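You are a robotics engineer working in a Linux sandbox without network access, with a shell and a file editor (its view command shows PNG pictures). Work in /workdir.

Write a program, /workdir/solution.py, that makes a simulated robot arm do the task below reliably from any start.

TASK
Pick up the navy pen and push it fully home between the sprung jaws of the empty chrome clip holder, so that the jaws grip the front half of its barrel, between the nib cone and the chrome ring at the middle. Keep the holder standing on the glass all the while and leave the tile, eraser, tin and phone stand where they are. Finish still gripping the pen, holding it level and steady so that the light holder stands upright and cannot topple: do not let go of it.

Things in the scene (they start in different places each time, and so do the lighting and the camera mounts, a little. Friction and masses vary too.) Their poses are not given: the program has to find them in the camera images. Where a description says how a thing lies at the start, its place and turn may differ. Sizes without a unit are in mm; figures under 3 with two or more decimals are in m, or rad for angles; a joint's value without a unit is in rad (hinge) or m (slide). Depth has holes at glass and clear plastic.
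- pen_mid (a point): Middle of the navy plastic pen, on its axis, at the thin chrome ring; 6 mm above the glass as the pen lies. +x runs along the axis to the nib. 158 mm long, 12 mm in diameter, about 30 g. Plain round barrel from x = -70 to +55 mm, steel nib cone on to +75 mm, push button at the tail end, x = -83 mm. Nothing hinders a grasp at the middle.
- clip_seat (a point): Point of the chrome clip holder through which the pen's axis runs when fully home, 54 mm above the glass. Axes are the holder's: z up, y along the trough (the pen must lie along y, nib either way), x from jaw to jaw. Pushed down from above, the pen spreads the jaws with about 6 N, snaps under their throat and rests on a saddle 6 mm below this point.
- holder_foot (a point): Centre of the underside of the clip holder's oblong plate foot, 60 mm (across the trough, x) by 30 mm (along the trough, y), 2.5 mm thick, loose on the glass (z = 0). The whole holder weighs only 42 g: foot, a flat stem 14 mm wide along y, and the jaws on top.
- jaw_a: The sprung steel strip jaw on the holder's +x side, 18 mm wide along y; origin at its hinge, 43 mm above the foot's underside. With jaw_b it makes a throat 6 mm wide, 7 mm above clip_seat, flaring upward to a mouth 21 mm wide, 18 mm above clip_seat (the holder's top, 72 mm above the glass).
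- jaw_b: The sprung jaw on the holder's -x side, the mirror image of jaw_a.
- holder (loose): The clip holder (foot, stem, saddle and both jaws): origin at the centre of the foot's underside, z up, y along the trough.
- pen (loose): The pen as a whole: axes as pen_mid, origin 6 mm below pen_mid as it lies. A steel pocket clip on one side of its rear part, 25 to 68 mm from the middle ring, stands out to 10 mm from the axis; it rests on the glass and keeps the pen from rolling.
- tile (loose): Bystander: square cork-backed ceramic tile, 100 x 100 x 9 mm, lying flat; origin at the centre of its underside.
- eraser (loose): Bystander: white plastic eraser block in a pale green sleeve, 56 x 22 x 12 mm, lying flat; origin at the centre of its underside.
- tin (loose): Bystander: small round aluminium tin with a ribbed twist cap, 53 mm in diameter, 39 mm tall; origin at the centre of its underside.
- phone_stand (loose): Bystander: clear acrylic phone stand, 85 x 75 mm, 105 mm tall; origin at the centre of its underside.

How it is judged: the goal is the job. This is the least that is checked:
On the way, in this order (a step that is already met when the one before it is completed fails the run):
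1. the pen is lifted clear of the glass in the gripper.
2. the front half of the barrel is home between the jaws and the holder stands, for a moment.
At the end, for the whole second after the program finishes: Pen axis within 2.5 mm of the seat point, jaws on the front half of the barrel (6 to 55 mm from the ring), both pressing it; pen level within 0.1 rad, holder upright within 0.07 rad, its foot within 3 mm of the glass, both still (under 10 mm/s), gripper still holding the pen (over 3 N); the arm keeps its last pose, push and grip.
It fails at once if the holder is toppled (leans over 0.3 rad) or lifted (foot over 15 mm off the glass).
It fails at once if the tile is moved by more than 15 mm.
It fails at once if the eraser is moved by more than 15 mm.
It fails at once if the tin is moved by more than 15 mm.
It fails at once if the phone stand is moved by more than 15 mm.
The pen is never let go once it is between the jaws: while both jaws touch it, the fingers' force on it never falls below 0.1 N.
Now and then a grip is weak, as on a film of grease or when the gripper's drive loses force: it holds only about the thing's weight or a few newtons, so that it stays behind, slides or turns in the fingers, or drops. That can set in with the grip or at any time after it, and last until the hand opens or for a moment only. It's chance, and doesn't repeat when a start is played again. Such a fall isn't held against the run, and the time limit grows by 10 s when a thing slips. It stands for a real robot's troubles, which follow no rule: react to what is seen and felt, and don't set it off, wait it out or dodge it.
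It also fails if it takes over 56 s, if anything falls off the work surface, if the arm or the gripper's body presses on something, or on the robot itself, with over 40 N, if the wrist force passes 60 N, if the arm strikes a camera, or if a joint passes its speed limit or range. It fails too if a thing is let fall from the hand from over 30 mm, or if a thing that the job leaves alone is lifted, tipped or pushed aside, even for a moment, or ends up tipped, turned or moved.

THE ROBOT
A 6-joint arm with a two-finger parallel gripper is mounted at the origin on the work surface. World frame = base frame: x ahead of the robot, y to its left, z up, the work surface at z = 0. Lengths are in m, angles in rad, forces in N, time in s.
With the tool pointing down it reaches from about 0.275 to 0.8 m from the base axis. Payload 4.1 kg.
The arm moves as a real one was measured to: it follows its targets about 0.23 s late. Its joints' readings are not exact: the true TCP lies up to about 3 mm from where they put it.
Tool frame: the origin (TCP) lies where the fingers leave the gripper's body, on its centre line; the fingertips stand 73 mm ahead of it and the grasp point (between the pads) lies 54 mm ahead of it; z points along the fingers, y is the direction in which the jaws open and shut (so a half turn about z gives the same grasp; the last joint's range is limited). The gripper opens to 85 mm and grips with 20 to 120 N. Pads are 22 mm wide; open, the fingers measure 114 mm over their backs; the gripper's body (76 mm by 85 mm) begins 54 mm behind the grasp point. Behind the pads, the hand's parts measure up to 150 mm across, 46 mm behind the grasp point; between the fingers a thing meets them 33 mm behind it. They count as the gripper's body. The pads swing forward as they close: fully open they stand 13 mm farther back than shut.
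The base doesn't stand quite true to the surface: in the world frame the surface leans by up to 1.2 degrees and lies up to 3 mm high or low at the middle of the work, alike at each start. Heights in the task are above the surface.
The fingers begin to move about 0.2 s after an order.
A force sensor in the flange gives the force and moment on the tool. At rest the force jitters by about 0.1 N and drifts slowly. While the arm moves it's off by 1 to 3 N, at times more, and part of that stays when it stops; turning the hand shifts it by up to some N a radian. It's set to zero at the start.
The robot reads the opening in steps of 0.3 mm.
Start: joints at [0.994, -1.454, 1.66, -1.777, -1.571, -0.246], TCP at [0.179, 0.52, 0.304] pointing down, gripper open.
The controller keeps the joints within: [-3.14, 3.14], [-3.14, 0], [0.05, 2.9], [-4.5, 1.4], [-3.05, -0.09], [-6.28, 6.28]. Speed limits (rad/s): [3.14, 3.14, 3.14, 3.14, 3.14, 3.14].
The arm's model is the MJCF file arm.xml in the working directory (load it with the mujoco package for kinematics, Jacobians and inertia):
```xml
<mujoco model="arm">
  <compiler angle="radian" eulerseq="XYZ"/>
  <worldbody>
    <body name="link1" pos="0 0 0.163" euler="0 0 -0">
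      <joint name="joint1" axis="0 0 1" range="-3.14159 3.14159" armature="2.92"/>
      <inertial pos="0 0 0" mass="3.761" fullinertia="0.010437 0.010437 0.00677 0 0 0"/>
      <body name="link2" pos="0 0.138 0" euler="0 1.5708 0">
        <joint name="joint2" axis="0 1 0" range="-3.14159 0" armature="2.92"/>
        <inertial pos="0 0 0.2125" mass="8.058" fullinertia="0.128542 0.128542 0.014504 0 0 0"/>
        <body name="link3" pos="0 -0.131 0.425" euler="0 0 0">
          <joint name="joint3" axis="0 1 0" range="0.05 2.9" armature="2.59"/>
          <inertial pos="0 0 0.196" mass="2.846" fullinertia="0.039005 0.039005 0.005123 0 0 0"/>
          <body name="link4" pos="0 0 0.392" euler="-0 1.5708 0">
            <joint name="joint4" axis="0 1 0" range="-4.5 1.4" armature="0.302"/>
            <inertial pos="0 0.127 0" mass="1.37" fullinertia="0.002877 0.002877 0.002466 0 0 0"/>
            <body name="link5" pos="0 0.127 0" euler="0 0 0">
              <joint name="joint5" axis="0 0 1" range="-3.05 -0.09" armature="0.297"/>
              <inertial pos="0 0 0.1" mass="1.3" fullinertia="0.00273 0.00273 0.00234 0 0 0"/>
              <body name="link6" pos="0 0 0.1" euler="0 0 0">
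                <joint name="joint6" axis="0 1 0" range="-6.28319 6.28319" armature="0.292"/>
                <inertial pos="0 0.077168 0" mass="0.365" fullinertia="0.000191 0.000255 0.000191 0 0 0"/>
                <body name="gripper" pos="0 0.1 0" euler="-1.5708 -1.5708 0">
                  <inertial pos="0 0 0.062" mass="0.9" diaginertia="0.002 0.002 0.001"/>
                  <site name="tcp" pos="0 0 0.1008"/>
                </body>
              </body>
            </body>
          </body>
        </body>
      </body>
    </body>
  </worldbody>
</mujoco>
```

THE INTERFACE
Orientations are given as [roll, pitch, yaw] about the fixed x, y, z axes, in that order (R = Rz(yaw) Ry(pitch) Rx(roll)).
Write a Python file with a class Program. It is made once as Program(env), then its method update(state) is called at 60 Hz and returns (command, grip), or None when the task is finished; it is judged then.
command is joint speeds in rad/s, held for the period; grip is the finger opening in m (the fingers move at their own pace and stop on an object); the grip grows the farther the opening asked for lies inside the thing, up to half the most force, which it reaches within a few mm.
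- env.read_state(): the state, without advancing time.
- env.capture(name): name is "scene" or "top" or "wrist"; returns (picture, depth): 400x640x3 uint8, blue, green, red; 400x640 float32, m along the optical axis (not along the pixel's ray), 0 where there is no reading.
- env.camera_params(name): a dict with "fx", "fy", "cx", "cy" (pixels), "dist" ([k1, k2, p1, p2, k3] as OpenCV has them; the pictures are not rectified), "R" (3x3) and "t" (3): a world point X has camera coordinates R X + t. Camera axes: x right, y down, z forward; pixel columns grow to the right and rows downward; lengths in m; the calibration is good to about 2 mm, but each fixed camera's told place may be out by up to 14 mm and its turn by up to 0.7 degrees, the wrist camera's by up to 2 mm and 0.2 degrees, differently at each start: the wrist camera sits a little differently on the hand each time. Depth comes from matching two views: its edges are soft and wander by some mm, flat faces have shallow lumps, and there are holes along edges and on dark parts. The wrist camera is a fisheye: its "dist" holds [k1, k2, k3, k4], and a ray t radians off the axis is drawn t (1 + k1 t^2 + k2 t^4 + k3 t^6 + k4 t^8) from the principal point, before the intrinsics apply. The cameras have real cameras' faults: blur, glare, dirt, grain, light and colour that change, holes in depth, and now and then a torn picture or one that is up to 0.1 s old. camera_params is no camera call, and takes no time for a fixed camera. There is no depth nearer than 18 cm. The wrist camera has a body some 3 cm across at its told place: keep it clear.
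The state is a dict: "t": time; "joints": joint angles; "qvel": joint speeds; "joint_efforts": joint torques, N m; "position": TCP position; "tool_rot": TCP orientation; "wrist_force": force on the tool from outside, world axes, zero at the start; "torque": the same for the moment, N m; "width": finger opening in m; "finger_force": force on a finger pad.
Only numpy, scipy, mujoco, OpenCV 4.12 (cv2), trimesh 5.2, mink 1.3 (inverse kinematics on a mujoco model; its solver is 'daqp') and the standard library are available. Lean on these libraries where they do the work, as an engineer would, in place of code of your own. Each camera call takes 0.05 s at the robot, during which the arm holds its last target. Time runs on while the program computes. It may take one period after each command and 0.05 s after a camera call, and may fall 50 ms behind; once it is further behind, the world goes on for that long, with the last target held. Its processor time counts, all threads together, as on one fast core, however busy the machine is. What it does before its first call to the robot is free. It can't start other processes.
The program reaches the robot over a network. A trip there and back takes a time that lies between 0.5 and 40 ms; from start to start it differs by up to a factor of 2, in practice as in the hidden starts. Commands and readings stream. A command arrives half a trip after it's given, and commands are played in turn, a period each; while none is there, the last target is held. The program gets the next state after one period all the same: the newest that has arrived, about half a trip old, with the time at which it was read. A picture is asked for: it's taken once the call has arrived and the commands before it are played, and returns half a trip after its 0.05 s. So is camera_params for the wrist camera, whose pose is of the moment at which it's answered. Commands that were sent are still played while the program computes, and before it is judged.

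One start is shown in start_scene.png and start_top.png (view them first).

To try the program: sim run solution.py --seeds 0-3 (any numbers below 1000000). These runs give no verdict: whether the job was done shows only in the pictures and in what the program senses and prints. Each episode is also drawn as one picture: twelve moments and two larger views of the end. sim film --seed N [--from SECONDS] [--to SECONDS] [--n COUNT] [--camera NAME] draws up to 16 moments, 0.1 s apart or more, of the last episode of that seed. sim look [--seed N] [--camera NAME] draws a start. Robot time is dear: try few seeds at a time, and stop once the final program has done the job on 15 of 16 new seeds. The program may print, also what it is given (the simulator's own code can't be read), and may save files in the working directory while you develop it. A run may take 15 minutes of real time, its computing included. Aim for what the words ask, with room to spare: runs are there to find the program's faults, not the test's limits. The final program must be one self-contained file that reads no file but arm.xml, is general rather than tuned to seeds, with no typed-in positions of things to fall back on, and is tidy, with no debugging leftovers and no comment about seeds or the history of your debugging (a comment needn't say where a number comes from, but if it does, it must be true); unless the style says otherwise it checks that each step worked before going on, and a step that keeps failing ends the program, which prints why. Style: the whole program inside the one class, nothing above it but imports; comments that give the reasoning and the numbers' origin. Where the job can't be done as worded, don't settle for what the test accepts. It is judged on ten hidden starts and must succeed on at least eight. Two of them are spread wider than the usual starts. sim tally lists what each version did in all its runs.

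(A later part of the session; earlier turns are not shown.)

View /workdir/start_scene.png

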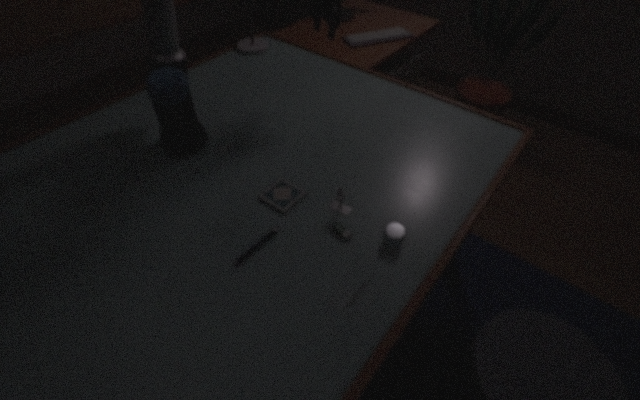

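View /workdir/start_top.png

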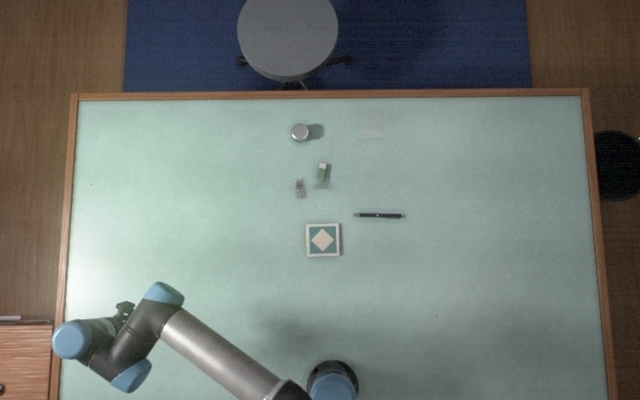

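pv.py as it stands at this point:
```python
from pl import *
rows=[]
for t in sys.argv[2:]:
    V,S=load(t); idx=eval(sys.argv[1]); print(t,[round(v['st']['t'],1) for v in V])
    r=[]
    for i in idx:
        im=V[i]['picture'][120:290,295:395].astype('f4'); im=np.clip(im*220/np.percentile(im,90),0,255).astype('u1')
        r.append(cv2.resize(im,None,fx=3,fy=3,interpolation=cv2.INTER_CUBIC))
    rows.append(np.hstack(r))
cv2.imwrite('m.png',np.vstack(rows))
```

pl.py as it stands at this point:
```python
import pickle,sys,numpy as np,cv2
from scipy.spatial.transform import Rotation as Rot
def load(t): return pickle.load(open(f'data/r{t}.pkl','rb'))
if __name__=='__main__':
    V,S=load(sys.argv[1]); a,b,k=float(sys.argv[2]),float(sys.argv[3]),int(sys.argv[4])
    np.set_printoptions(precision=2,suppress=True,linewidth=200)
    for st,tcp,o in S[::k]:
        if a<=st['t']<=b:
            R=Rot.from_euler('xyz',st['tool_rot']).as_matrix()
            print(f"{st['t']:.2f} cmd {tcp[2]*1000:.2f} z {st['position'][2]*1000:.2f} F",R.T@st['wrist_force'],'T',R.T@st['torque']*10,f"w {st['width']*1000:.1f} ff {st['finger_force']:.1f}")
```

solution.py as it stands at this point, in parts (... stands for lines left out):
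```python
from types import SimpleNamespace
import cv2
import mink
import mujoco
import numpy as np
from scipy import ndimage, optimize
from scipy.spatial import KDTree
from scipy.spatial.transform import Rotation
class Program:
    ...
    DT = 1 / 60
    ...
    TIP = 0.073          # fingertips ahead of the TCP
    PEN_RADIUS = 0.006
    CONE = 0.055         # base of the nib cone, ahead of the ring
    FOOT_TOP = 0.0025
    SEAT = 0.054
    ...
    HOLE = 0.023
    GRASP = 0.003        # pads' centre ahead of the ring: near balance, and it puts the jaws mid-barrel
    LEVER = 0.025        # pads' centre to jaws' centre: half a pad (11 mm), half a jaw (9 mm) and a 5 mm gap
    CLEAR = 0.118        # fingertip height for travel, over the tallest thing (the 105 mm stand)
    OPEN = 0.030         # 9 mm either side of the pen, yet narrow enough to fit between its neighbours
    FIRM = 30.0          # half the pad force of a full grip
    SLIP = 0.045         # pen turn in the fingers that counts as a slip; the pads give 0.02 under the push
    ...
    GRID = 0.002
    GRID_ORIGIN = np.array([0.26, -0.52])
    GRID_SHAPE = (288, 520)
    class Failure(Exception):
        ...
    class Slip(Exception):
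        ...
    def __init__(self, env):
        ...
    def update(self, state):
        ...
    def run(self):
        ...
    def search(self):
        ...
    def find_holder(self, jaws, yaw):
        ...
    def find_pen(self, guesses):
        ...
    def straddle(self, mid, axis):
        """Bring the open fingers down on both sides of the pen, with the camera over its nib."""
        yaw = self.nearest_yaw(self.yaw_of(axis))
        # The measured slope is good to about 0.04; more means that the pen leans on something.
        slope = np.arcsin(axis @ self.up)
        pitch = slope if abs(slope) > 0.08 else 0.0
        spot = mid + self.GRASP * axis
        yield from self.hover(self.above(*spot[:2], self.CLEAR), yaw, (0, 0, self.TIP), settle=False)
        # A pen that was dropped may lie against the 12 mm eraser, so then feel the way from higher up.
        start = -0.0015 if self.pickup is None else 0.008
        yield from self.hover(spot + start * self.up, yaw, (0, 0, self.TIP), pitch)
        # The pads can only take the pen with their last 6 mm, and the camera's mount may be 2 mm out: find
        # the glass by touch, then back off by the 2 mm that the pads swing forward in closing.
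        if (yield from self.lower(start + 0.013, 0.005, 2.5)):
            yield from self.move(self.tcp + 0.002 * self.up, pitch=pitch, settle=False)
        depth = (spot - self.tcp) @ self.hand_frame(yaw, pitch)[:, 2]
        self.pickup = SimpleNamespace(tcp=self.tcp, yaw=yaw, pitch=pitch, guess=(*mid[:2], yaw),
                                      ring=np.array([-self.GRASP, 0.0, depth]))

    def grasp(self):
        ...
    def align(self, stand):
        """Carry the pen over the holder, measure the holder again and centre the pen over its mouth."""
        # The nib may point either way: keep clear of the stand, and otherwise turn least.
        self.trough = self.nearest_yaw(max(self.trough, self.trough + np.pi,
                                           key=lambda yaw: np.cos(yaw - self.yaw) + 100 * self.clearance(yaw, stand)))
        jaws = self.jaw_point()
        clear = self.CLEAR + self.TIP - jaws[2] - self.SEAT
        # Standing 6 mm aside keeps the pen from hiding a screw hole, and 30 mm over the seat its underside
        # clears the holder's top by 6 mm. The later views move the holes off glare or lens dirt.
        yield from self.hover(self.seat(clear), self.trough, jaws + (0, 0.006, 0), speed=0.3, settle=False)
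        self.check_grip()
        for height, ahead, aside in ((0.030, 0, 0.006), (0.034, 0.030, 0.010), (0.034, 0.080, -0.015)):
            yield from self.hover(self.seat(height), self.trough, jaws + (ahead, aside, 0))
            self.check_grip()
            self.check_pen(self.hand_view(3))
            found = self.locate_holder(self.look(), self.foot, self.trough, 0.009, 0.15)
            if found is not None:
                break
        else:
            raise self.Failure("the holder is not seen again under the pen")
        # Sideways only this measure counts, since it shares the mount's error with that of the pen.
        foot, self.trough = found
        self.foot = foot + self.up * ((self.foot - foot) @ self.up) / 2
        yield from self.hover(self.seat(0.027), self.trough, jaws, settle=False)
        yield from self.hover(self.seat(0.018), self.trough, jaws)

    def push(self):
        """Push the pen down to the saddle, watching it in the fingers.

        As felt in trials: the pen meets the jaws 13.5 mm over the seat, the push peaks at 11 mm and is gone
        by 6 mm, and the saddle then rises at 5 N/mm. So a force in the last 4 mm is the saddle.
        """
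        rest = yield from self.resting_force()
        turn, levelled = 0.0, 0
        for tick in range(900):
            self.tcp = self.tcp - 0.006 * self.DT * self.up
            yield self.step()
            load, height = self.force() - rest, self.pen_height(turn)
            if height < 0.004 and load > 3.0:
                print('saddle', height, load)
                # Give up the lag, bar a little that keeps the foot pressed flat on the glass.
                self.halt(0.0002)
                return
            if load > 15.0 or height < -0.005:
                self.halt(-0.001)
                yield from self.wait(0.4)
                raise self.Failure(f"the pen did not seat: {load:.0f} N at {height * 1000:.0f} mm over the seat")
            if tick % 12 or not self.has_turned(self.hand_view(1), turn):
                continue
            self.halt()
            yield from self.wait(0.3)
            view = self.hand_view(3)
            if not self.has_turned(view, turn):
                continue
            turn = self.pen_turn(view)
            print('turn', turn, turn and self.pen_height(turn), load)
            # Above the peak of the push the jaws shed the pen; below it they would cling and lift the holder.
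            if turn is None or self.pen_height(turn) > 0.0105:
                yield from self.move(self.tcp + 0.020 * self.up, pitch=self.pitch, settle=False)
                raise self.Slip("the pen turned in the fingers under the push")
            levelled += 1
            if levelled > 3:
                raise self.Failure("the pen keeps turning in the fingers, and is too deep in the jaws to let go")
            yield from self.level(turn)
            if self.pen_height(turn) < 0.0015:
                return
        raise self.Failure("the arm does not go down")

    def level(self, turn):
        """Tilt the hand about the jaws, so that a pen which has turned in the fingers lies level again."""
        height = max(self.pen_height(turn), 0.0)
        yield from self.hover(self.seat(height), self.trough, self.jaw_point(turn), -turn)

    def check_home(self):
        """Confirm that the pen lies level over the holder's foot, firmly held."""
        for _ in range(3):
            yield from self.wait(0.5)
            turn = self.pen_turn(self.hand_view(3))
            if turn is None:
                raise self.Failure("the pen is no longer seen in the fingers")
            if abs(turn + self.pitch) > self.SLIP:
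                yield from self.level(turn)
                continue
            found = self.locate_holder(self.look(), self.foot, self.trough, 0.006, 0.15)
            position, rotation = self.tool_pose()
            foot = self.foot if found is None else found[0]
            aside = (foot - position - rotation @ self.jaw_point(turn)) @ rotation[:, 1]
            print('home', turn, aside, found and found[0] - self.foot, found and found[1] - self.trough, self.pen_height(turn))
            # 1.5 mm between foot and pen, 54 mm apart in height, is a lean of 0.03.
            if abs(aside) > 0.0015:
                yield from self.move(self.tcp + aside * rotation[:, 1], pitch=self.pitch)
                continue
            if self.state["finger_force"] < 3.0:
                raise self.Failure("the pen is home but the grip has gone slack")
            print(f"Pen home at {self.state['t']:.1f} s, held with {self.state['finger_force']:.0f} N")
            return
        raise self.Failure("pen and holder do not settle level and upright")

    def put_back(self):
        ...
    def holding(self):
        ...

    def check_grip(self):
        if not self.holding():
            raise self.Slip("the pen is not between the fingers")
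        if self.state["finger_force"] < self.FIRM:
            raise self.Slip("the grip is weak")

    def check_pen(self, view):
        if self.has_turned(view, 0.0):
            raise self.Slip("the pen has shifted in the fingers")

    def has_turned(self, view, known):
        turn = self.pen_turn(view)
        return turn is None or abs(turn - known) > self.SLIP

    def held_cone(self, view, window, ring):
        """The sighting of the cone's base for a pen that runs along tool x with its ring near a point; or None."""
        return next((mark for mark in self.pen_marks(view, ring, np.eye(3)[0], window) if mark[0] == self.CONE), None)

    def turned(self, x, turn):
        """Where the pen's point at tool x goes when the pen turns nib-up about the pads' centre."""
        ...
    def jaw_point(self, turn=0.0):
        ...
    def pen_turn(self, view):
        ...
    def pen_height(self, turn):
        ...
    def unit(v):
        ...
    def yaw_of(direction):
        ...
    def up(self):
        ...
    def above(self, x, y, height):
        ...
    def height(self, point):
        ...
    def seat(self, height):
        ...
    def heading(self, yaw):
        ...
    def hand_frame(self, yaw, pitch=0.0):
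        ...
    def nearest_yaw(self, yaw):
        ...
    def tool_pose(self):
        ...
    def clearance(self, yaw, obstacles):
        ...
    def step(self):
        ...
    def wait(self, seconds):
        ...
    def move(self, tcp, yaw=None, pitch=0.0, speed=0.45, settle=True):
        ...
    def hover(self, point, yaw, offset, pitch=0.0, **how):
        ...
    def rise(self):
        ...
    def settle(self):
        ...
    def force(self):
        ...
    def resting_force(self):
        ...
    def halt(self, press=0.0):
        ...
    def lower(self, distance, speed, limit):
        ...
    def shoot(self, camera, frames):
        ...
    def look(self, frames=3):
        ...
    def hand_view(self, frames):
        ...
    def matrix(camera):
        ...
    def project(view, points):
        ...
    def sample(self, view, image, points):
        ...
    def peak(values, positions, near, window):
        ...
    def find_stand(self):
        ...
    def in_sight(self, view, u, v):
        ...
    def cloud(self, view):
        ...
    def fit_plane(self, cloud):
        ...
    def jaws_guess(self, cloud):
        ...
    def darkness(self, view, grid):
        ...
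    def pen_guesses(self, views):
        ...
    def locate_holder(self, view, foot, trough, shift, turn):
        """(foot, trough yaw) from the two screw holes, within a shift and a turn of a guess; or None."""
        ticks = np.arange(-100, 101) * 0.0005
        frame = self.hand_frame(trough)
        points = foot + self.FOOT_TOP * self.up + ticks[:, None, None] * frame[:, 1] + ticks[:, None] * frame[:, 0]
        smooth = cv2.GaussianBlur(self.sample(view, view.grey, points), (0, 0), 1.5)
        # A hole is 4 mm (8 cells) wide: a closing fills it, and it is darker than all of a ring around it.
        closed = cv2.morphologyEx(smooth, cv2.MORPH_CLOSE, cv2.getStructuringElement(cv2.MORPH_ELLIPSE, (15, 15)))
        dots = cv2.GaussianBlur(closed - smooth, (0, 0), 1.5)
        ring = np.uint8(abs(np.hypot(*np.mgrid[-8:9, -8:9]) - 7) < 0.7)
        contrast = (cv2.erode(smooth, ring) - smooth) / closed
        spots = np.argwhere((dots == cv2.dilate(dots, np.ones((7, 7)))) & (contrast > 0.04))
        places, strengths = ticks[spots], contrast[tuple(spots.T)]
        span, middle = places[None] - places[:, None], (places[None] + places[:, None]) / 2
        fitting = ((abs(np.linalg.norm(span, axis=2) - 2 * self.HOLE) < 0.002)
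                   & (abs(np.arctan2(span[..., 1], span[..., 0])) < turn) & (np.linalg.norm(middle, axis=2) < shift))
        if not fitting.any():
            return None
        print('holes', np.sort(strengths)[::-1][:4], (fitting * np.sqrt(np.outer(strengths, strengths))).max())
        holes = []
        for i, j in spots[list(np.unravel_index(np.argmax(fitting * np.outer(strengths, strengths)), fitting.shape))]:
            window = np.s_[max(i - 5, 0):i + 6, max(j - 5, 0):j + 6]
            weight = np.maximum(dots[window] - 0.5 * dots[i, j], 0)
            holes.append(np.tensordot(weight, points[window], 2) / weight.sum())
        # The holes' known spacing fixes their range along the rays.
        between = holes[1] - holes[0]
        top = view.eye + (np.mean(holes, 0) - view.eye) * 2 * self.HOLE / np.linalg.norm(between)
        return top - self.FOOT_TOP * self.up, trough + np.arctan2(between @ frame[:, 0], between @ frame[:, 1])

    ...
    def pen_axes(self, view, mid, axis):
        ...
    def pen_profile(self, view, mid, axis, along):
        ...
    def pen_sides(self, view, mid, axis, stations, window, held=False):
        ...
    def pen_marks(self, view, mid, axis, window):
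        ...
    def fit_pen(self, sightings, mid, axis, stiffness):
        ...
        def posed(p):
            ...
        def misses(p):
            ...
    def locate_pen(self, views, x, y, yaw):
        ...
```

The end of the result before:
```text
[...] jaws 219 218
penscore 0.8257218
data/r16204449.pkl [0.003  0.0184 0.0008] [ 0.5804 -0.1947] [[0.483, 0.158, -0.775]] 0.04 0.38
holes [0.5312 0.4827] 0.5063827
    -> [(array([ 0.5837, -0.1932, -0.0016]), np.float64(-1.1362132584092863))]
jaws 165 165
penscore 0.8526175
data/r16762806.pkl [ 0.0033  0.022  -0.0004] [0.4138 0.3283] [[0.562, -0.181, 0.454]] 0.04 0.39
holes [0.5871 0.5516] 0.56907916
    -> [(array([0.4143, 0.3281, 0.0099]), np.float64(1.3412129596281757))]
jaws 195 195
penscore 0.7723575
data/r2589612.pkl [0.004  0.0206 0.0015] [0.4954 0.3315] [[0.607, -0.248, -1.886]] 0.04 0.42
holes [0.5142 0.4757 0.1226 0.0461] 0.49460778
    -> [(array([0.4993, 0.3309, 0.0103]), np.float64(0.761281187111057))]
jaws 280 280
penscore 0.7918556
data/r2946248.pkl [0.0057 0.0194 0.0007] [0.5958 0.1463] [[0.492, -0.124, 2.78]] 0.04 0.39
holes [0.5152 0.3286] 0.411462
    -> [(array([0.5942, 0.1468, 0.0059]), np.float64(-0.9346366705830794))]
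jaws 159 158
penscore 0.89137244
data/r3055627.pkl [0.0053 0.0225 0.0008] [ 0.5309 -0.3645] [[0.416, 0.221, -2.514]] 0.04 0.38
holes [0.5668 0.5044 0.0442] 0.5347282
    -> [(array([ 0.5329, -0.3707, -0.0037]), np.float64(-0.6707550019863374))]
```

```bash
cd /workdir; python - <<'E'
s=open('solution.py').read()
def rep(a,b):
    global s
    assert s.count(a)==1,a
    s=s.replace(a,b)
rep("(contrast > 0.04))","(contrast > 0.05))")
rep('''        if not fitting.any():
            return None
''','''        # In trials holes had a contrast of about 0.5, less under lens dirt, and other spots under 0.2.
        scores = fitting * np.sqrt(np.outer(strengths, strengths))
        if scores.max(initial=0) < 0.15:
            return None
''')
rep("np.argmax(fitting * np.outer(strengths, strengths)), fitting.shape","scores.argmax(), scores.shape")
rep("np.sort(strengths)[::-1][:4], (fitting * np.sqrt(np.outer(strengths, strengths))).max()","np.sort(strengths)[::-1][:3]")
open('solution.py','w').write(s)
E
cat solution.py devtail.py > dev.py; sim run dev.py --seeds 24,26-30 | grep -v drawn
```

```text
seed 24: ran (28.41 s, 0.29 s of it while the program computed)
  peaks (forces smoothed over 0.04 s; joint_speed as a share of its limit): {'wrist_N': 11.56, 'joint_speed': 0.63}
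  printed:
    TAG 9956686
    penscore 0.8877592
    pen [0.9  1.78] 33 6 27 [ 0.5729 -0.2633  0.0004] 0.005744161250501725 0.00017785118910896287
    jaws 162 162
    holes [0.542 0.527]
    pen [1.6  0.83] 22 4 18 [ 0.5746 -0.2668  0.0038] 0.008047191738422256 -0.027478848126305803
    holes [0.5418 0.4216 0.0655]
    saddle 9.229930800772109e-05 3.2036307617306123
    holes [0.4877 0.3278 0.2631]
    home 0.00400000000000017 0.0001944986589332914 [ 0.0001 -0.0001  0.0006] 0.004360393064735457 0.00015430477579127098
    Pen home at 26.5 s, held with 61 N
    turns [0.004, -0.002, -0.002, -0.002, -0.002, -0.002, -0.002, 0.004, 0.008, 0.008, 0.006, 0.004, 0.002, 0.0, -0.004, -0.004, -0.004, -0.004, 0.004] held [-0.0022 -0.0026  0.0672]
seed 26: ran (27.19 s, 0.24 s of it while the program computed)
  peaks (forces smoothed over 0.04 s; joint_speed as a share of its limit): {'wrist_N': 15.31, 'joint_speed': 0.67}
  printed:
    TAG 15258930
    penscore 0.8558651
    pen [1.   0.57] 27 6 27 [0.4771 0.1875 0.0155] 0.005128180837361267 -0.02521412380993125
    jaws 195 195
    holes [0.3982 0.368 ]
    pen [1.29 0.6 ] 22 4 18 [0.4787 0.1835 0.0141] 0.006776835057310885 -0.02737128836006334
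    holes [0.4546 0.4499]
    saddle 0.001325139568399032 3.392700439906316
    holes [0.4527 0.4513]
    home 0.006000000000000172 -3.987925088967254e-06 [ 0.0002 -0.0002 -0.0001] 7.952836164015764e-05 0.0014263350471429117
    Pen home at 25.4 s, held with 61 N
    turns [0.0, -0.004, -0.002, -0.004, -0.004, -0.006, 0.004, 0.008, 0.006, 0.006, 0.004, -0.002, -0.006, -0.008, -0.01, -0.008, -0.008, 0.006] held [-0.0025 -0.0015  0.0648]
seed 27: ran (26.82 s, 0.44 s of it while the program computed)
  peaks (forces smoothed over 0.04 s; joint_speed as a share of its limit): {'wrist_N': 12.23, 'joint_speed': 0.69}
  printed:
    TAG 1949267
    penscore 0.845483
    pen [0.89 1.58] 33 6 27 [ 0.5626 -0.1006  0.0069] 0.007199073344688658 -0.005321876475822078
    penscore 0.4926581
    jaws 212 212
    holes [0.509  0.5029]
    pen [1.71 0.98] 22 4 18 [ 0.5625 -0.1006  0.0076] 0.007005568015615343 -0.018646652784483325
    holes [0.5395 0.5066 0.0863]
    saddle 0.0009436807728200071 3.9465768245367774
    holes [0.5582 0.5283 0.2592]
    home 0.00400000000000017 0.0003437968508942313 [-0.0001 -0.0001  0.0004] 0.002416553768289864 0.0011181077093368919
    Pen home at 25.0 s, held with 61 N
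    turns [0.0, -0.004, -0.006, -0.006, -0.006, -0.004, 0.0, 0.002, 0.006, 0.004, 0.0, -0.004, -0.006, -0.006, -0.008, -0.008, -0.008, 0.0, 0.004] held [-0.0023 -0.      0.0662]
seed 28: ran (26.99 s, 0.4 s of it while the program computed)
  peaks (forces smoothed over 0.04 s; joint_speed as a share of its limit): {'wrist_N': 12.52, 'joint_speed': 0.6}
  printed:
    TAG 5769235
    penscore 0.65339166
    pen [0.61 0.37] 17 6 17 [0.5453 0.1749 0.0109] 0.004097269534667919 -0.011012721561020926
    jaws 186 184
    holes [0.4813 0.4775]
    pen [0.76 0.56] 19 4 18 [0.5422 0.1734 0.0129] 0.006942218557351158 -0.06919149101023002
    holes [0.3925 0.3844 0.054 ]
    saddle 0.0009111772801136618 5.092107299585284
    holes [0.4224 0.3873 0.1173]
    home 0.00400000000000017 1.0440768828660792e-05 [ 0.0003 -0.0002  0.0003] 0.004052393712521196 0.0010980943441102284
    Pen home at 25.2 s, held with 61 N
    turns [0.0, -0.006, -0.006, -0.008, -0.008, -0.006, 0.002, 0.004, 0.008, 0.006, 0.0, -0.006, -0.004, -0.01, -0.01, -0.01, -0.01, 0.0, 0.004] held [-0.0032 -0.002   0.0663]
seed 29: ran (28.94 s, 0.37 s of it while the program computed)
  peaks (forces smoothed over 0.04 s; joint_speed as a share of its limit): {'wrist_N': 20.24, 'joint_speed': 0.65}
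  printed:
    TAG 12544294
    penscore 0.8395624
    pen [1.39 1.19] 22 6 27 [0.4203 0.1916 0.0167] 0.009739963026688454 -0.007189242953827495
    jaws 107 106
    holes [0.5291 0.4651 0.1343]
    pen [1.73 0.91] 22 4 18 [0.4215 0.189  0.0141] 0.004843087588713026 -0.01685663568533778
    holes [0.5156 0.4802 0.1427]
    saddle 0.0009522958155791059 4.974520226866605
    holes [0.5101 0.4986 0.1702]
    home 0.0020000000000001683 0.00011185915546794634 [ 0.0003 -0.0003 -0.0002] 0.0064784130730015654 0.001115411637682278
    Pen home at 27.1 s, held with 61 N
    turns [-0.002, -0.012, -0.012, -0.012, -0.02, -0.012, -0.008, 0.0, 0.004, 0.01, -0.014, -0.012, -0.012, -0.016, -0.012, -0.016, -0.02, -0.01, 0.002] held [-0.0027 -0.0011  0.0645]
seed 30: ran (27.78 s, 0.23 s of it while the program computed)
  peaks (forces smoothed over 0.04 s; joint_speed as a share of its limit): {'wrist_N': 19.24, 'joint_speed': 0.63}
  printed:
    TAG 12119899
    penscore 0.87744737
    pen [2.02 1.07] 32 6 27 [0.4607 0.1405 0.0113] 0.008206349434243325 -0.013108342613572797
    jaws 207 204
    holes [0.5139 0.4911 0.0838]
    pen [1.83 0.93] 22 4 18 [0.461  0.1369 0.012 ] 0.006572505999694831 -0.002920779208177996
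    holes [0.5564 0.4939 0.1008]
    saddle 0.0018453342849503419 3.3058742809119988
    holes [0.5581 0.4654 0.1327]
    home 1.6653345369377348e-16 -0.00025864957588138144 [ 0.0003 -0.0004  0.0001] 0.004790259564358301 0.0018323975464741569
    Pen home at 25.9 s, held with 61 N
    turns [0.004, -0.012, -0.012, -0.006, -0.01, -0.006, 0.0, 0.002, 0.004, 0.0, -0.004, -0.006, -0.012, -0.016, -0.012, -0.014, -0.01, 0.0] held [-0.0028 -0.0011  0.0658]
6 run
```

```bash
cd /workdir; python - <<'E'
s=open('solution.py').read()
def rep(a,b):
    global s
    assert s.count(a)==1,a
    s=s.replace(a,b)
rep('''        # The measured slope is good to about 0.04; more means that the pen leans on something.
        slope = np.arcsin(axis @ self.up)
        pitch = slope if abs(slope) > 0.08 else 0.0
''','''        # A pen that was dropped may lean on something. Its slope is only good to about 0.04, so it is
        # believed only if the pen's middle is raised as well.
        dropped = self.pickup is not None
        slope = np.arcsin(axis @ self.up)
        pitch = slope if dropped and abs(slope) > 0.06 and self.height(mid) > self.PEN_RADIUS + 0.003 else 0.0
''')
rep('''        # A pen that was dropped may lie against the 12 mm eraser, so then feel the way from higher up.
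        start = -0.0015 if self.pickup is None else 0.008
''','''        # It may also lie against the 12 mm eraser, so then feel the way from higher up.
        start = 0.008 if dropped else -0.0015
''')
open('solution.py','w').write(s)
E
cat > inj.py <<'E'

_Q=Program
class Program(_Q):
    t0=None; over=False; pushing=False
    def push(s):
        s.pushing=True
        try: yield from super().push()
        finally: s.pushing=False
    def update(s,st):
        on=s.t0 is not None and not s.over
        raw=st['finger_force']
        if on and st['width']<0.015 and st['width']>0.006: st=dict(st,finger_force=60.)
        o=super().update(st)
        if o is None: print('raw ff',raw); return o
        if s.t0 is None and s.held is not None and (TRIG): s.t0=st['t']; print('INJECT',st['t']); on=True
        if on:
            if s.opening>0.02 or st['t']-s.t0>DUR: s.over=True; print('raw ff',raw)
            else: return o[0],WID
        return o
E
mk(){ cat solution.py devtail.py > $1.py; sed "s/TRIG/$2/;s/DUR/$3/;s/WID/$4/" inj.py >> $1.py; }
mk iA "s.height(s.tcp)>0.15" 99 0.01185
mk iB "s.pushing and s.pen_height(0)<0.0115" 0.7 0.01185
mk iC "s.pushing and s.pen_height(0)<0.005" 99 0.01185
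mk iD "s.height(s.tcp)>0.15 and abs(st['position'][1])<0.09" 0.4 0.016
for m in A B C D; do sim run i$m.py --seeds 31 | grep -v -E 'holes|penscore|jaws ' > i$m.log & done; wait; cat i?.log
```

```text
seed 31: ran (39.38 s, 0.31 s of it while the program computed)
  peaks (forces smoothed over 0.04 s; joint_speed as a share of its limit): {'wrist_N': 10.43, 'joint_speed': 0.66}
  printed:
    TAG 5588113
    pen [0.89 1.9 ] 25 6 25 [ 0.6048 -0.188   0.0065] 0.007865157968779105 -0.009371474731050473
    pen [1.77 0.89] 20 4 17 [ 0.6029 -0.187   0.0072] 0.008537615721586046 -0.04609177527275303
    INJECT 15.8083
    turn 0.12800000000000028 0.017287525625986344 0.8467037371549179
    At 22.4 s the pen turned in the fingers under the push; taking the pen afresh
    raw ff 1.6907359287142754
    saddle 0.0015406575981067097 3.380792324365198
    home 0.018000000000000183 0.0002815391110434085 [-0.0001  0.0001  0.0001] -0.002941997779513983 0.0019623551804083153
    Pen home at 37.6 s, held with 61 N
    turns [0.014, 0.014, 0.014, 0.014, 0.016, 0.018, 0.088, 0.128, 0.128, 0.008, 0.006, 0.006, 0.004, 0.008, 0.01, 0.016, 0.02, 0.02, 0.018, 0.012, 0.01, 0.006, 0.004, 0.004, 0.004, 0.004, 0.018] held [-0.0021  0.0004  0.0655]
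    raw ff 60.87790489196777
seed 31 drawn, picture: /workdir/pics/film_40_31.png
1 run
seed 31: ran (40.6 s, 0.4 s of it while the program computed)
  peaks (forces smoothed over 0.04 s; joint_speed as a share of its limit): {'wrist_N': 10.53, 'joint_speed': 0.66}
  printed:
    TAG 11218769
    pen [0.89 1.9 ] 25 6 25 [ 0.6048 -0.188   0.0065] 0.007865157968779105 -0.009371474731050473
    pen [1.77 0.87] 19 4 16 [ 0.6029 -0.1871  0.007 ] 0.00848079196308775 -0.028303026595694645
    INJECT 22.3083
    raw ff 1.7017251066863537
    turn 0.10000000000000026 0.011807008654498033 0.3754162745761784
    At 23.6 s the pen turned in the fingers under the push; taking the pen afresh
    saddle 0.0015998147096238596 3.2349207798963726
    home 0.014000000000000179 0.00020185940695636792 [0.0001 0.0001 0.0004] -0.0037795992890359287 0.0019346608055210753
    Pen home at 38.8 s, held with 61 N
    turns [0.006, 0.006, 0.006, 0.006, 0.006, 0.014, 0.016, 0.018, 0.018, 0.014, 0.062, 0.1, 0.1, 0.006, 0.006, 0.004, 0.006, 0.004, 0.012, 0.014, 0.016, 0.016, 0.012, 0.012, 0.006, 0.004, 0.008, 0.004, 0.004, 0.004, 0.014] held [-0.0024  0.0004  0.0655]
    raw ff 60.904422998428345
seed 31 drawn, picture: /workdir/pics/film_41_31.png
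1 run
seed 31: ran (34.16 s, 0.49 s of it while the program computed)
  peaks (forces smoothed over 0.04 s; joint_speed as a share of its limit): {'wrist_N': 10.53, 'joint_speed': 0.66}
  printed:
    TAG 847067
    pen [0.89 1.9 ] 25 6 25 [ 0.6048 -0.188   0.0065] 0.007865157968779105 -0.009371474731050473
    pen [1.77 0.87] 19 4 16 [ 0.6029 -0.1871  0.007 ] 0.00848079196308775 -0.028303026595694645
    INJECT 23.7667
    turn 0.12200000000000027 0.002896302642085436 2.594402131351941
    turn 0.20800000000000035 0.002494923121565587 0.9796756436708863
    turn 0.30000000000000043 0.002252390144312057 1.4772700886504766
    turn 0.3820000000000005 0.001889532388258943 2.300573898168904
    turns [0.006, 0.006, 0.006, 0.006, 0.006, 0.014, 0.016, 0.018, 0.018, 0.014, 0.01, 0.006, 0.004, 0.004, 0.006, 0.006, 0.01, 0.04, 0.096, 0.122, 0.122, 0.124, 0.152, 0.19, 0.208, 0.208, 0.218, 0.244, 0.28, 0.3, 0.3, 0.318, 0.334, 0.366, 0.382, 0.382] held [-0.0022  0.0005  0.0655]
    raw ff 2.058418533706572
seed 31 drawn, picture: /workdir/pics/film_39_31.png
1 run
seed 31: ran (45.18 s, 0.65 s of it while the program computed)
  peaks (forces smoothed over 0.04 s; joint_speed as a share of its limit): {'wrist_N': 12.58, 'joint_speed': 0.72}
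  printed:
    TAG 10691530
    pen [0.89 1.9 ] 25 6 25 [ 0.6048 -0.188   0.0065] 0.007865157968779105 -0.009371474731050473
    pen [1.78 0.87] 19 4 15 [ 0.6029 -0.1871  0.0071] 0.008475461860539098 -0.028749338813017403
    INJECT 17.6417
    raw ff 0.0
    At 18.9 s the pen is not between the fingers; taking the pen afresh
    pen [1.11 1.8 ] 28 6 26 [0.5766 0.0823 0.0123] 0.008769546359084732 0.022701624563981945
    pen [1.9  0.92] 19 4 16 [0.5749 0.0833 0.0117] 0.010395180807858687 0.022899637305856816
    Failed at 43.4 s: the holder is not seen again under the pen
    turns [0.008, 0.01, 0.004, 0.006, 0.006] held [-0.0035  0.0007  0.0656]
    raw ff 59.30152773857117
seed 31 drawn, picture: /workdir/pics/film_38_31.png
1 run
```

View /workdir/pics/film_38_31.png

```bash
cd /workdir; python pv.py '[-12,-7,-6,-5,-3,-1]' 10691530 847067; python pl.py 847067 23.5 28 8
```

View /workdir/m.png

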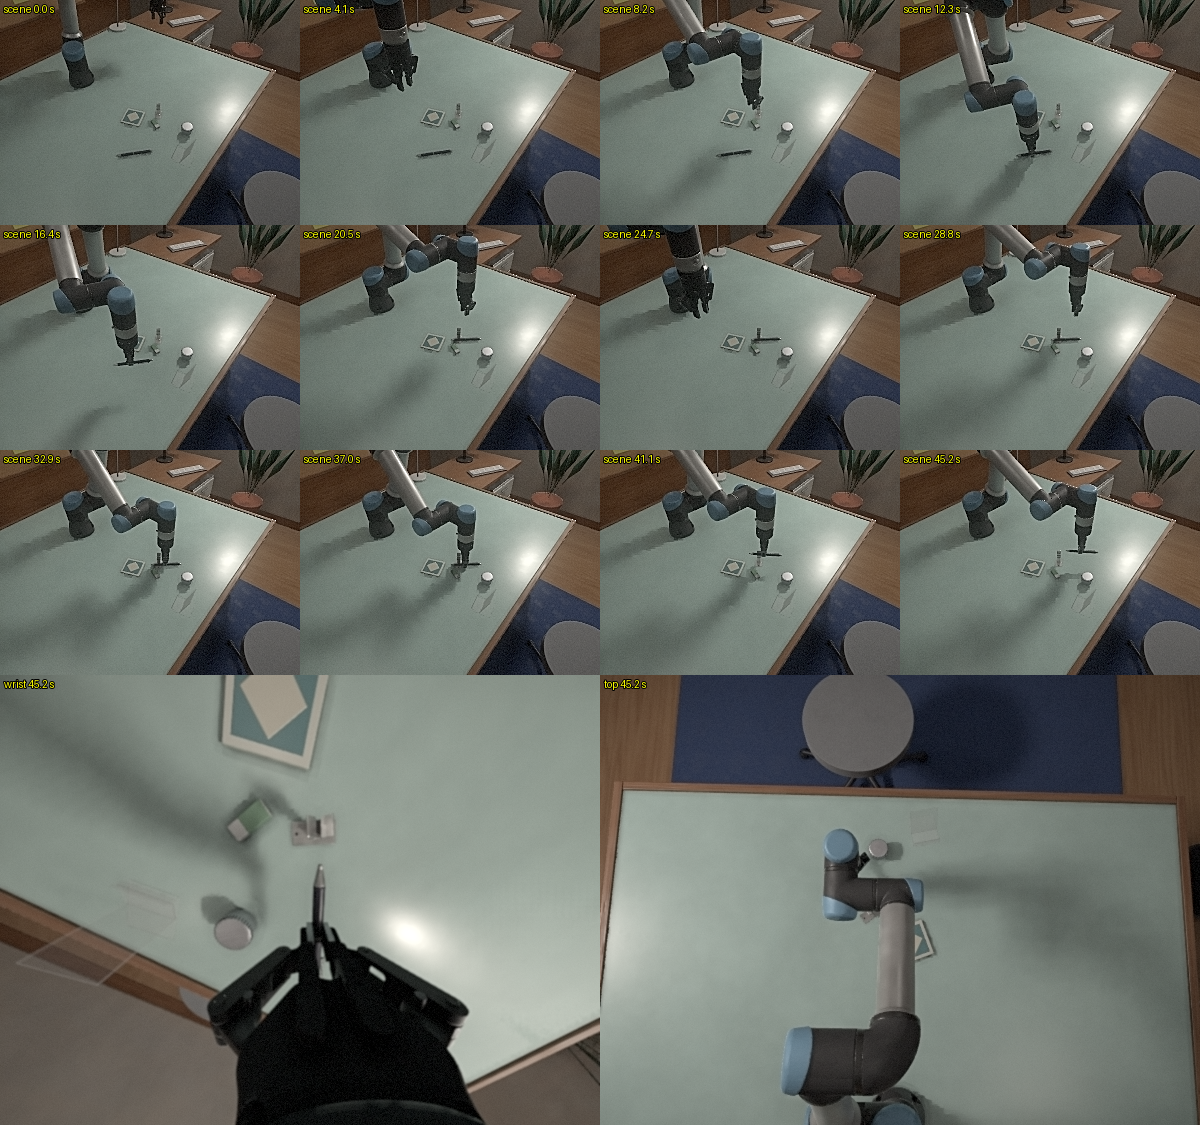

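```text
10691530 [1.7, 3.2, 4.6, 7.3, 9.0, 10.5, 15.3, 16.8, 22.1, 23.6, 25.0, 27.6, 29.5, 30.9, 37.6, 39.1, 40.5, 40.5, 41.9, 41.9, 43.4, 43.4]
847067 [1.7, 3.2, 4.6, 7.3, 9.1, 10.5, 15.4, 16.8, 18.9, 18.9, 20.5, 20.8, 21.1, 21.3, 21.6, 21.9, 22.2, 22.4, 22.7, 23.0, 23.3, 23.6, 23.9, 24.1, 24.4, 24.7, 25.0, 25.3, 26.9, 27.2, 27.4, 27.8, 29.2, 29.5, 29.8, 30.2, 31.6, 31.9, 32.2, 32.5]
23.70 cmd 127.70 z 128.63 F [5.22 0.15 0.9 ] T [0.22 0.59 0.26] w 9.1 ff 60.5
23.83 cmd 126.90 z 128.12 F [5.28 0.77 0.64] T [0.23 0.62 0.26] w 9.1 ff 60.0
24.05 cmd 126.10 z 127.16 F [5.2  0.48 0.35] T [0.21 0.57 0.16] w 11.7 ff 60.0
24.26 cmd 125.30 z 126.27 F [4.82 0.57 0.34] T [0.19 0.54 0.07] w 11.7 ff 60.0
24.39 cmd 124.50 z 125.73 F [4.68 0.47 0.3 ] T [0.16 0.52 0.11] w 11.7 ff 60.0
24.60 cmd 123.70 z 124.90 F [ 5.37  0.69 -1.35] T [-0.38  0.9   0.35] w 11.7 ff 60.0
24.81 cmd 122.90 z 124.09 F [ 5.09  0.8  -2.57] T [-0.59  0.06  0.29] w 11.7 ff 60.0
24.94 cmd 122.10 z 123.60 F [ 4.74  0.51 -2.62] T [-0.58 -0.25  0.2 ] w 11.7 ff 60.0
25.15 cmd 123.55 z 122.79 F [ 4.8   0.49 -2.21] T [-0.01 -0.48  0.21] w 11.7 ff 60.0
25.28 cmd 123.55 z 123.16 F [ 5.1   0.3  -0.22] T [0.19 0.29 0.19] w 11.7 ff 60.0
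25.64 cmd 123.69 z 123.49 F [5.45 0.44 0.45] T [0.21 0.52 0.22] w 11.7 ff 60.0
25.77 cmd 124.55 z 123.55 F [4.67 0.53 0.62] T [0.27 0.4  0.18] w 11.7 ff 60.0
25.91 cmd 125.49 z 123.85 F [4.88 0.06 0.67] T [0.31 0.96 0.26] w 11.7 ff 60.0
26.04 cmd 125.70 z 124.51 F [5.49 0.52 1.  ] T [0.29 1.95 0.2 ] w 11.7 ff 60.0
26.18 cmd 125.70 z 125.10 F [6.27 0.38 0.29] T [0.29 2.68 0.17] w 11.7 ff 60.0
26.31 cmd 125.70 z 125.47 F [5.43 0.28 0.62] T [0.27 2.77 0.17] w 11.7 ff 60.0
26.44 cmd 125.70 z 125.55 F [5.58 0.55 0.29] T [0.18 2.88 0.18] w 11.7 ff 60.0
26.57 cmd 125.70 z 125.59 F [5.76 0.3  0.51] T [0.2  2.88 0.16] w 11.7 ff 60.0
26.71 cmd 125.40 z 125.62 F [5.77 0.54 0.34] T [0.21 2.86 0.14] w 11.7 ff 60.0
26.84 cmd 124.60 z 125.55 F [ 5.71  0.61 -0.02] T [0.22 2.74 0.15] w 11.7 ff 60.0
27.06 cmd 123.80 z 124.86 F [ 5.26  0.37 -0.25] T [0.21 2.55 0.17] w 11.7 ff 60.0
27.27 cmd 123.00 z 123.98 F [ 5.49  0.49 -0.14] T [0.22 2.46 0.21] w 11.7 ff 60.0
27.41 cmd 122.20 z 123.54 F [ 5.54  0.62 -1.32] T [-0.67  2.13  0.29] w 11.7 ff 60.0
27.62 cmd 123.42 z 122.73 F [ 5.21  0.68 -2.53] T [-0.27  1.07  0.17] w 11.7 ff 60.0
27.76 cmd 123.42 z 123.02 F [ 5.65  0.24 -0.43] T [0.28 2.33 0.19] w 11.7 ff 60.0
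```

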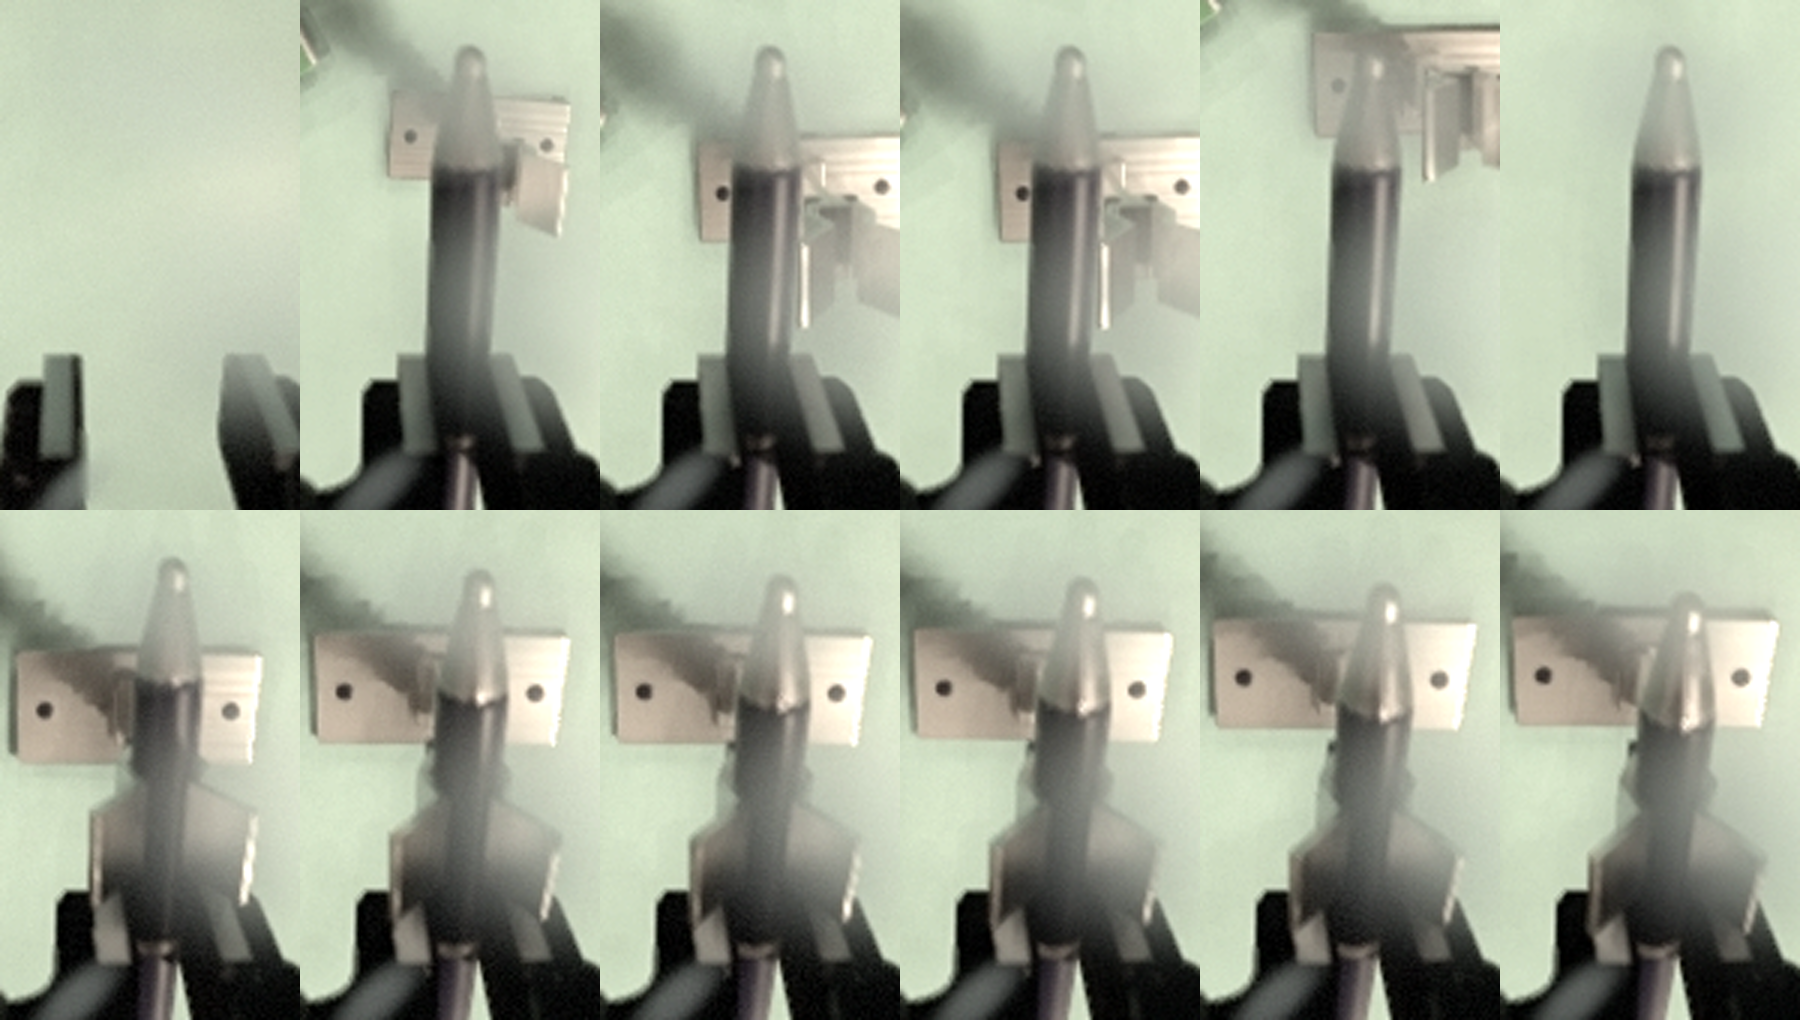

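```bash
cd /workdir; python - <<'E'
s=open('solution.py').read()
def between(a,b,new):
    global s
    i=s.index(a); j=s.index(b,i); s=s[:i]+new+s[j:]
def rep(a,b):
    global s
    assert s.count(a)==1,a
    s=s.replace(a,b)
between("        jaws = self.jaw_point()\n        clear","    def check_home(",'''        jaws = self.jaw_point()
        clear = self.CLEAR + self.TIP - jaws[2] - self.SEAT
        # A moderate speed, so that a pen which drops is not flung far.
        yield from self.hover(self.seat(clear), self.trough, jaws + (0, 0.006, 0), speed=0.22, settle=False)
        self.check_grip()
        for _ in range(3):
            foot, trough = yield from self.sight_holder(jaws)
            # Up to 6 mm is the mount's error seen from another yaw. More means that the holder was nudged,
            # or misread, and either calls for another look.
            confirmed = np.linalg.norm(foot - self.foot) < 0.006 and abs(trough - self.trough) < 0.05
            # Sideways only the new measure counts, since it shares the mount's error with that of the pen.
            self.foot, self.trough = foot + self.up * ((self.foot - foot) @ self.up) / 2, trough
            if confirmed:
                yield from self.hover(self.seat(0.027), self.trough, jaws, settle=False)
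                yield from self.hover(self.seat(0.018), self.trough, jaws)
                return
        raise self.Failure("the measures of the holder do not agree")

    def sight_holder(self, jaws):
        """The holder's (foot, trough yaw), seen past the held pen."""
        # Standing 6 mm aside keeps the pen from hiding a screw hole, and 30 mm over the seat its underside
        # clears the holder's top by 6 mm. The later views move the holes off glare, lens dirt or the pen.
        for height, ahead, aside in ((0.030, 0, 0.006), (0.065, 0.085, -0.017), (0.065, 0.045, -0.017), (0.065, 0.085, 0.005)):
            yield from self.hover(self.seat(height), self.trough, jaws + (ahead, aside, 0))
            self.check_grip()
            self.check_pen(self.hand_view(3))
            found = self.locate_holder(self.look(), self.foot, self.trough, 0.035, 0.8)
            if found is not None:
                return found
        raise self.Failure("the holder is not seen again under the pen")

    def push(self):
        """Push the pen down to the saddle, looking at it in the fingers every 1.2 mm.

        As felt in trials: the pen meets the jaws 13.5 mm over the seat, the push peaks at 11 mm and is gone
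        by 6 mm, and the saddle then rises at 5 N/mm. So whatever stops the pen in the last 4.5 mm is the saddle.
        """
        rest = yield from self.resting_force()
        for tick in range(900):
            self.tcp = self.tcp - 0.006 * self.DT * self.up
            yield self.step()
            if not self.holding():
                raise self.Slip("the pen has left the fingers")
            load, height = self.force() - rest, self.pen_height(-self.pitch)
            if height < 0.0045 and load > 3.0:
                print('saddle', height, load)
                # Give up the lag, bar a little that keeps the foot pressed flat on the glass.
                self.halt(0.0002)
                return
            if load > 15.0 or height < -0.005:
                self.halt(-0.001)
                yield from self.wait(0.4)
                raise self.Failure(f"the pen did not seat: {load:.0f} N at {height * 1000:.0f} mm over the seat")
            if tick % 12 or self.new_turn(1) is None:
                continue
            self.halt()
            yield from self.wait(0.3)
            turn = self.new_turn(3)
            if turn is None:
                continue
            height = self.pen_height(turn)
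            print('turn', turn, height, load)
            # Above the peak of the push the jaws shed the pen; below it they would cling and lift the holder.
            if height > 0.0105:
                yield from self.move(self.tcp + 0.020 * self.up, pitch=self.pitch, settle=False)
                raise self.Slip("the pen turned in the fingers under the push")
            if turn > 0.35:
                raise self.Failure("the pen keeps turning in the fingers, and is too deep in the jaws to let go")
            yield from self.level(turn)
            if height < 0.0045:
                return
        raise self.Failure("the pen makes no headway into the jaws")

    def new_turn(self, frames):
        """The pen's turn in the fingers if it is seen to have slipped off level, else None."""
        turn = self.pen_turn(self.hand_view(frames))
        return turn if turn is not None and abs(turn + self.pitch) > self.SLIP else None

    def level(self, turn):
        """Tilt the hand about the jaws, so that a pen which has turned in the fingers lies level again."""
        # A tilted pen rides on an edge of the jaws, 9 mm from their centre, and comes down as it levels.
        height = self.pen_height(turn) - 0.009 * abs(turn + self.pitch)
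        yield from self.hover(self.seat(height), self.trough, self.jaw_point(turn), -turn)

''')
between("    def check_pen(","    def held_cone(",'''    def check_pen(self, view):
        turn = self.pen_turn(view)
        if turn is None or abs(turn) > self.SLIP:
            raise self.Slip("the pen has shifted in the fingers")

''')
rep("ticks = np.arange(-100, 101) * 0.0005","ticks = np.arange(-124, 125) * 0.0005")
open('solution.py','w').write(s)
E
mk(){ cat solution.py devtail.py > $1.py; sed "s/TRIG/$2/;s/DUR/$3/;s/WID/$4/" inj.py >> $1.py; }
mk iB "s.pushing and s.pen_height(0)<0.0100" 0.9 0.0119
mk iC "s.pushing and s.pen_height(0)<0.005" 99 0.0118
mk iD "s.height(s.tcp)>0.15 and abs(st['position'][1])<0.09" 0.4 0.016
for m in B C D; do sim run i$m.py --seeds 31 | grep -v -E 'penscore|jaws [0-9]' > i$m.log & done; wait; cat i[BCD].log
```

```text
seed 31: ran (29.17 s, 0.35 s of it while the program computed)
  peaks (forces smoothed over 0.04 s; joint_speed as a share of its limit): {'wrist_N': 10.95, 'joint_speed': 0.66}
  printed:
    TAG 15500121
    pen [0.89 1.9 ] 25 6 25 [ 0.6048 -0.188   0.0065] 0.007865157968779105 -0.009371474731050473
    holes [0.5577 0.3142 0.0751]
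    pen [1.79 0.88] 20 4 17 [ 0.6029 -0.187   0.0073] 0.00840806599766034 -0.04243361246779714
    holes [0.5125 0.3848 0.0613]
    INJECT 22.95
    raw ff 0.9963500127196312
    turn 0.09200000000000025 0.00907898026272928 0.292478376612287
    saddle 0.0020901467049786277 4.751437108188933
    holes [0.5381 0.3139 0.0958]
    home 0.10800000000000026 0.0002623273383951492 [0.0004 0.0004 0.0004] -0.002525823351279044 0.00257184311402349
    Pen home at 27.4 s, held with 59 N
    turns [0.006, 0.006, 0.006, 0.01, 0.004, 0.014, 0.016, 0.018, 0.018, 0.014, 0.012, 0.034, 0.082, 0.092, 0.09, 0.09, 0.09, 0.09, 0.09, 0.102, 0.108] held [-0.0021  0.0005  0.0653]
    raw ff 59.48779106140137
seed 31 drawn, picture: /workdir/pics/film_44_31.png
1 run
seed 31: ran (31.03 s, 0.45 s of it while the program computed)
  peaks (forces smoothed over 0.04 s; joint_speed as a share of its limit): {'wrist_N': 10.74, 'joint_speed': 0.66}
  printed:
    TAG 7003778
    pen [0.89 1.9 ] 25 6 25 [ 0.6048 -0.188   0.0065] 0.007865157968779105 -0.009371474731050473
    holes [0.5468 0.3066 0.0757]
    pen [1.79 0.86] 20 4 16 [ 0.603  -0.1871  0.0069] 0.00842119498376433 -0.024024214361707562
    At 15.4 s the grip is weak; taking the pen afresh
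    holes [0.5097 0.383  0.0732]
    INJECT 25.8917
    saddle 0.0002923316247303738 3.014492944744319
    holes [0.5242 0.326  0.0994]
    home 0.11200000000000027 0.00019922194702823645 [-0.0002  0.0001  0.0005] -0.0017445467153853755 0.002135549605146451
    Pen home at 29.2 s, held with 60 N
    turns [0.006, 0.006, 0.006, 0.006, 0.004, 0.012, 0.014, 0.016, 0.016, 0.014, 0.012, 0.006, 0.002, 0.0, 0.0, 0.006, 0.006, 0.038, 0.088, 0.112] held [-0.0023  0.0004  0.0657]
    raw ff 2.416643388569355
seed 31 drawn, picture: /workdir/pics/film_43_31.png
1 run
seed 31: ran (49.8 s, 0.63 s of it while the program computed)
  peaks (forces smoothed over 0.04 s; joint_speed as a share of its limit): {'wrist_N': 11.73, 'joint_speed': 0.72}
  printed:
    TAG 9981738
    pen [0.89 1.9 ] 25 6 25 [ 0.6048 -0.188   0.0065] 0.007865157968779105 -0.009371474731050473
    holes [0.5428 0.3124 0.0767]
    pen [1.76 0.88] 21 4 17 [ 0.6028 -0.187   0.0083] 0.00976852006153266 -0.06895643268135122
    INJECT 17.9
    raw ff 0.0
    At 18.3 s the pen is not between the fingers; taking the pen afresh
    pen [1.12 1.98] 28 6 26 [0.5778 0.0828 0.0125] 0.009078101501991908 0.032950551943842735
    holes [0.3661 0.2989 0.0509]
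    pen [1.83 0.85] 18 4 16 [0.5761 0.0838 0.0128] 0.01183767919658681 0.020193980130877417
    holes [0.3891 0.2378 0.0684]
    holes [0.5265 0.3913 0.0656]
    saddle 0.0004283955106251951 3.1666935432258856
    holes [0.5073 0.3003 0.105 ]
    home 0.01600000000000018 4.495452450244514e-05 [-0.0005 -0.0007  0.0008] -0.00013874342577624432 0.0007861298762344349
    Pen home at 47.9 s, held with 60 N
    turns [0.006, 0.008, 0.006, 0.01, 0.01, 0.008, 0.01, 0.01, 0.008, 0.016, 0.018, 0.02, 0.016, 0.016, 0.012, 0.006, 0.01, 0.012, 0.004, 0.004, 0.016] held [-0.0027  0.0006  0.0646]
    raw ff 60.49346923828125
seed 31 drawn, picture: /workdir/pics/film_42_31.png
1 run
```

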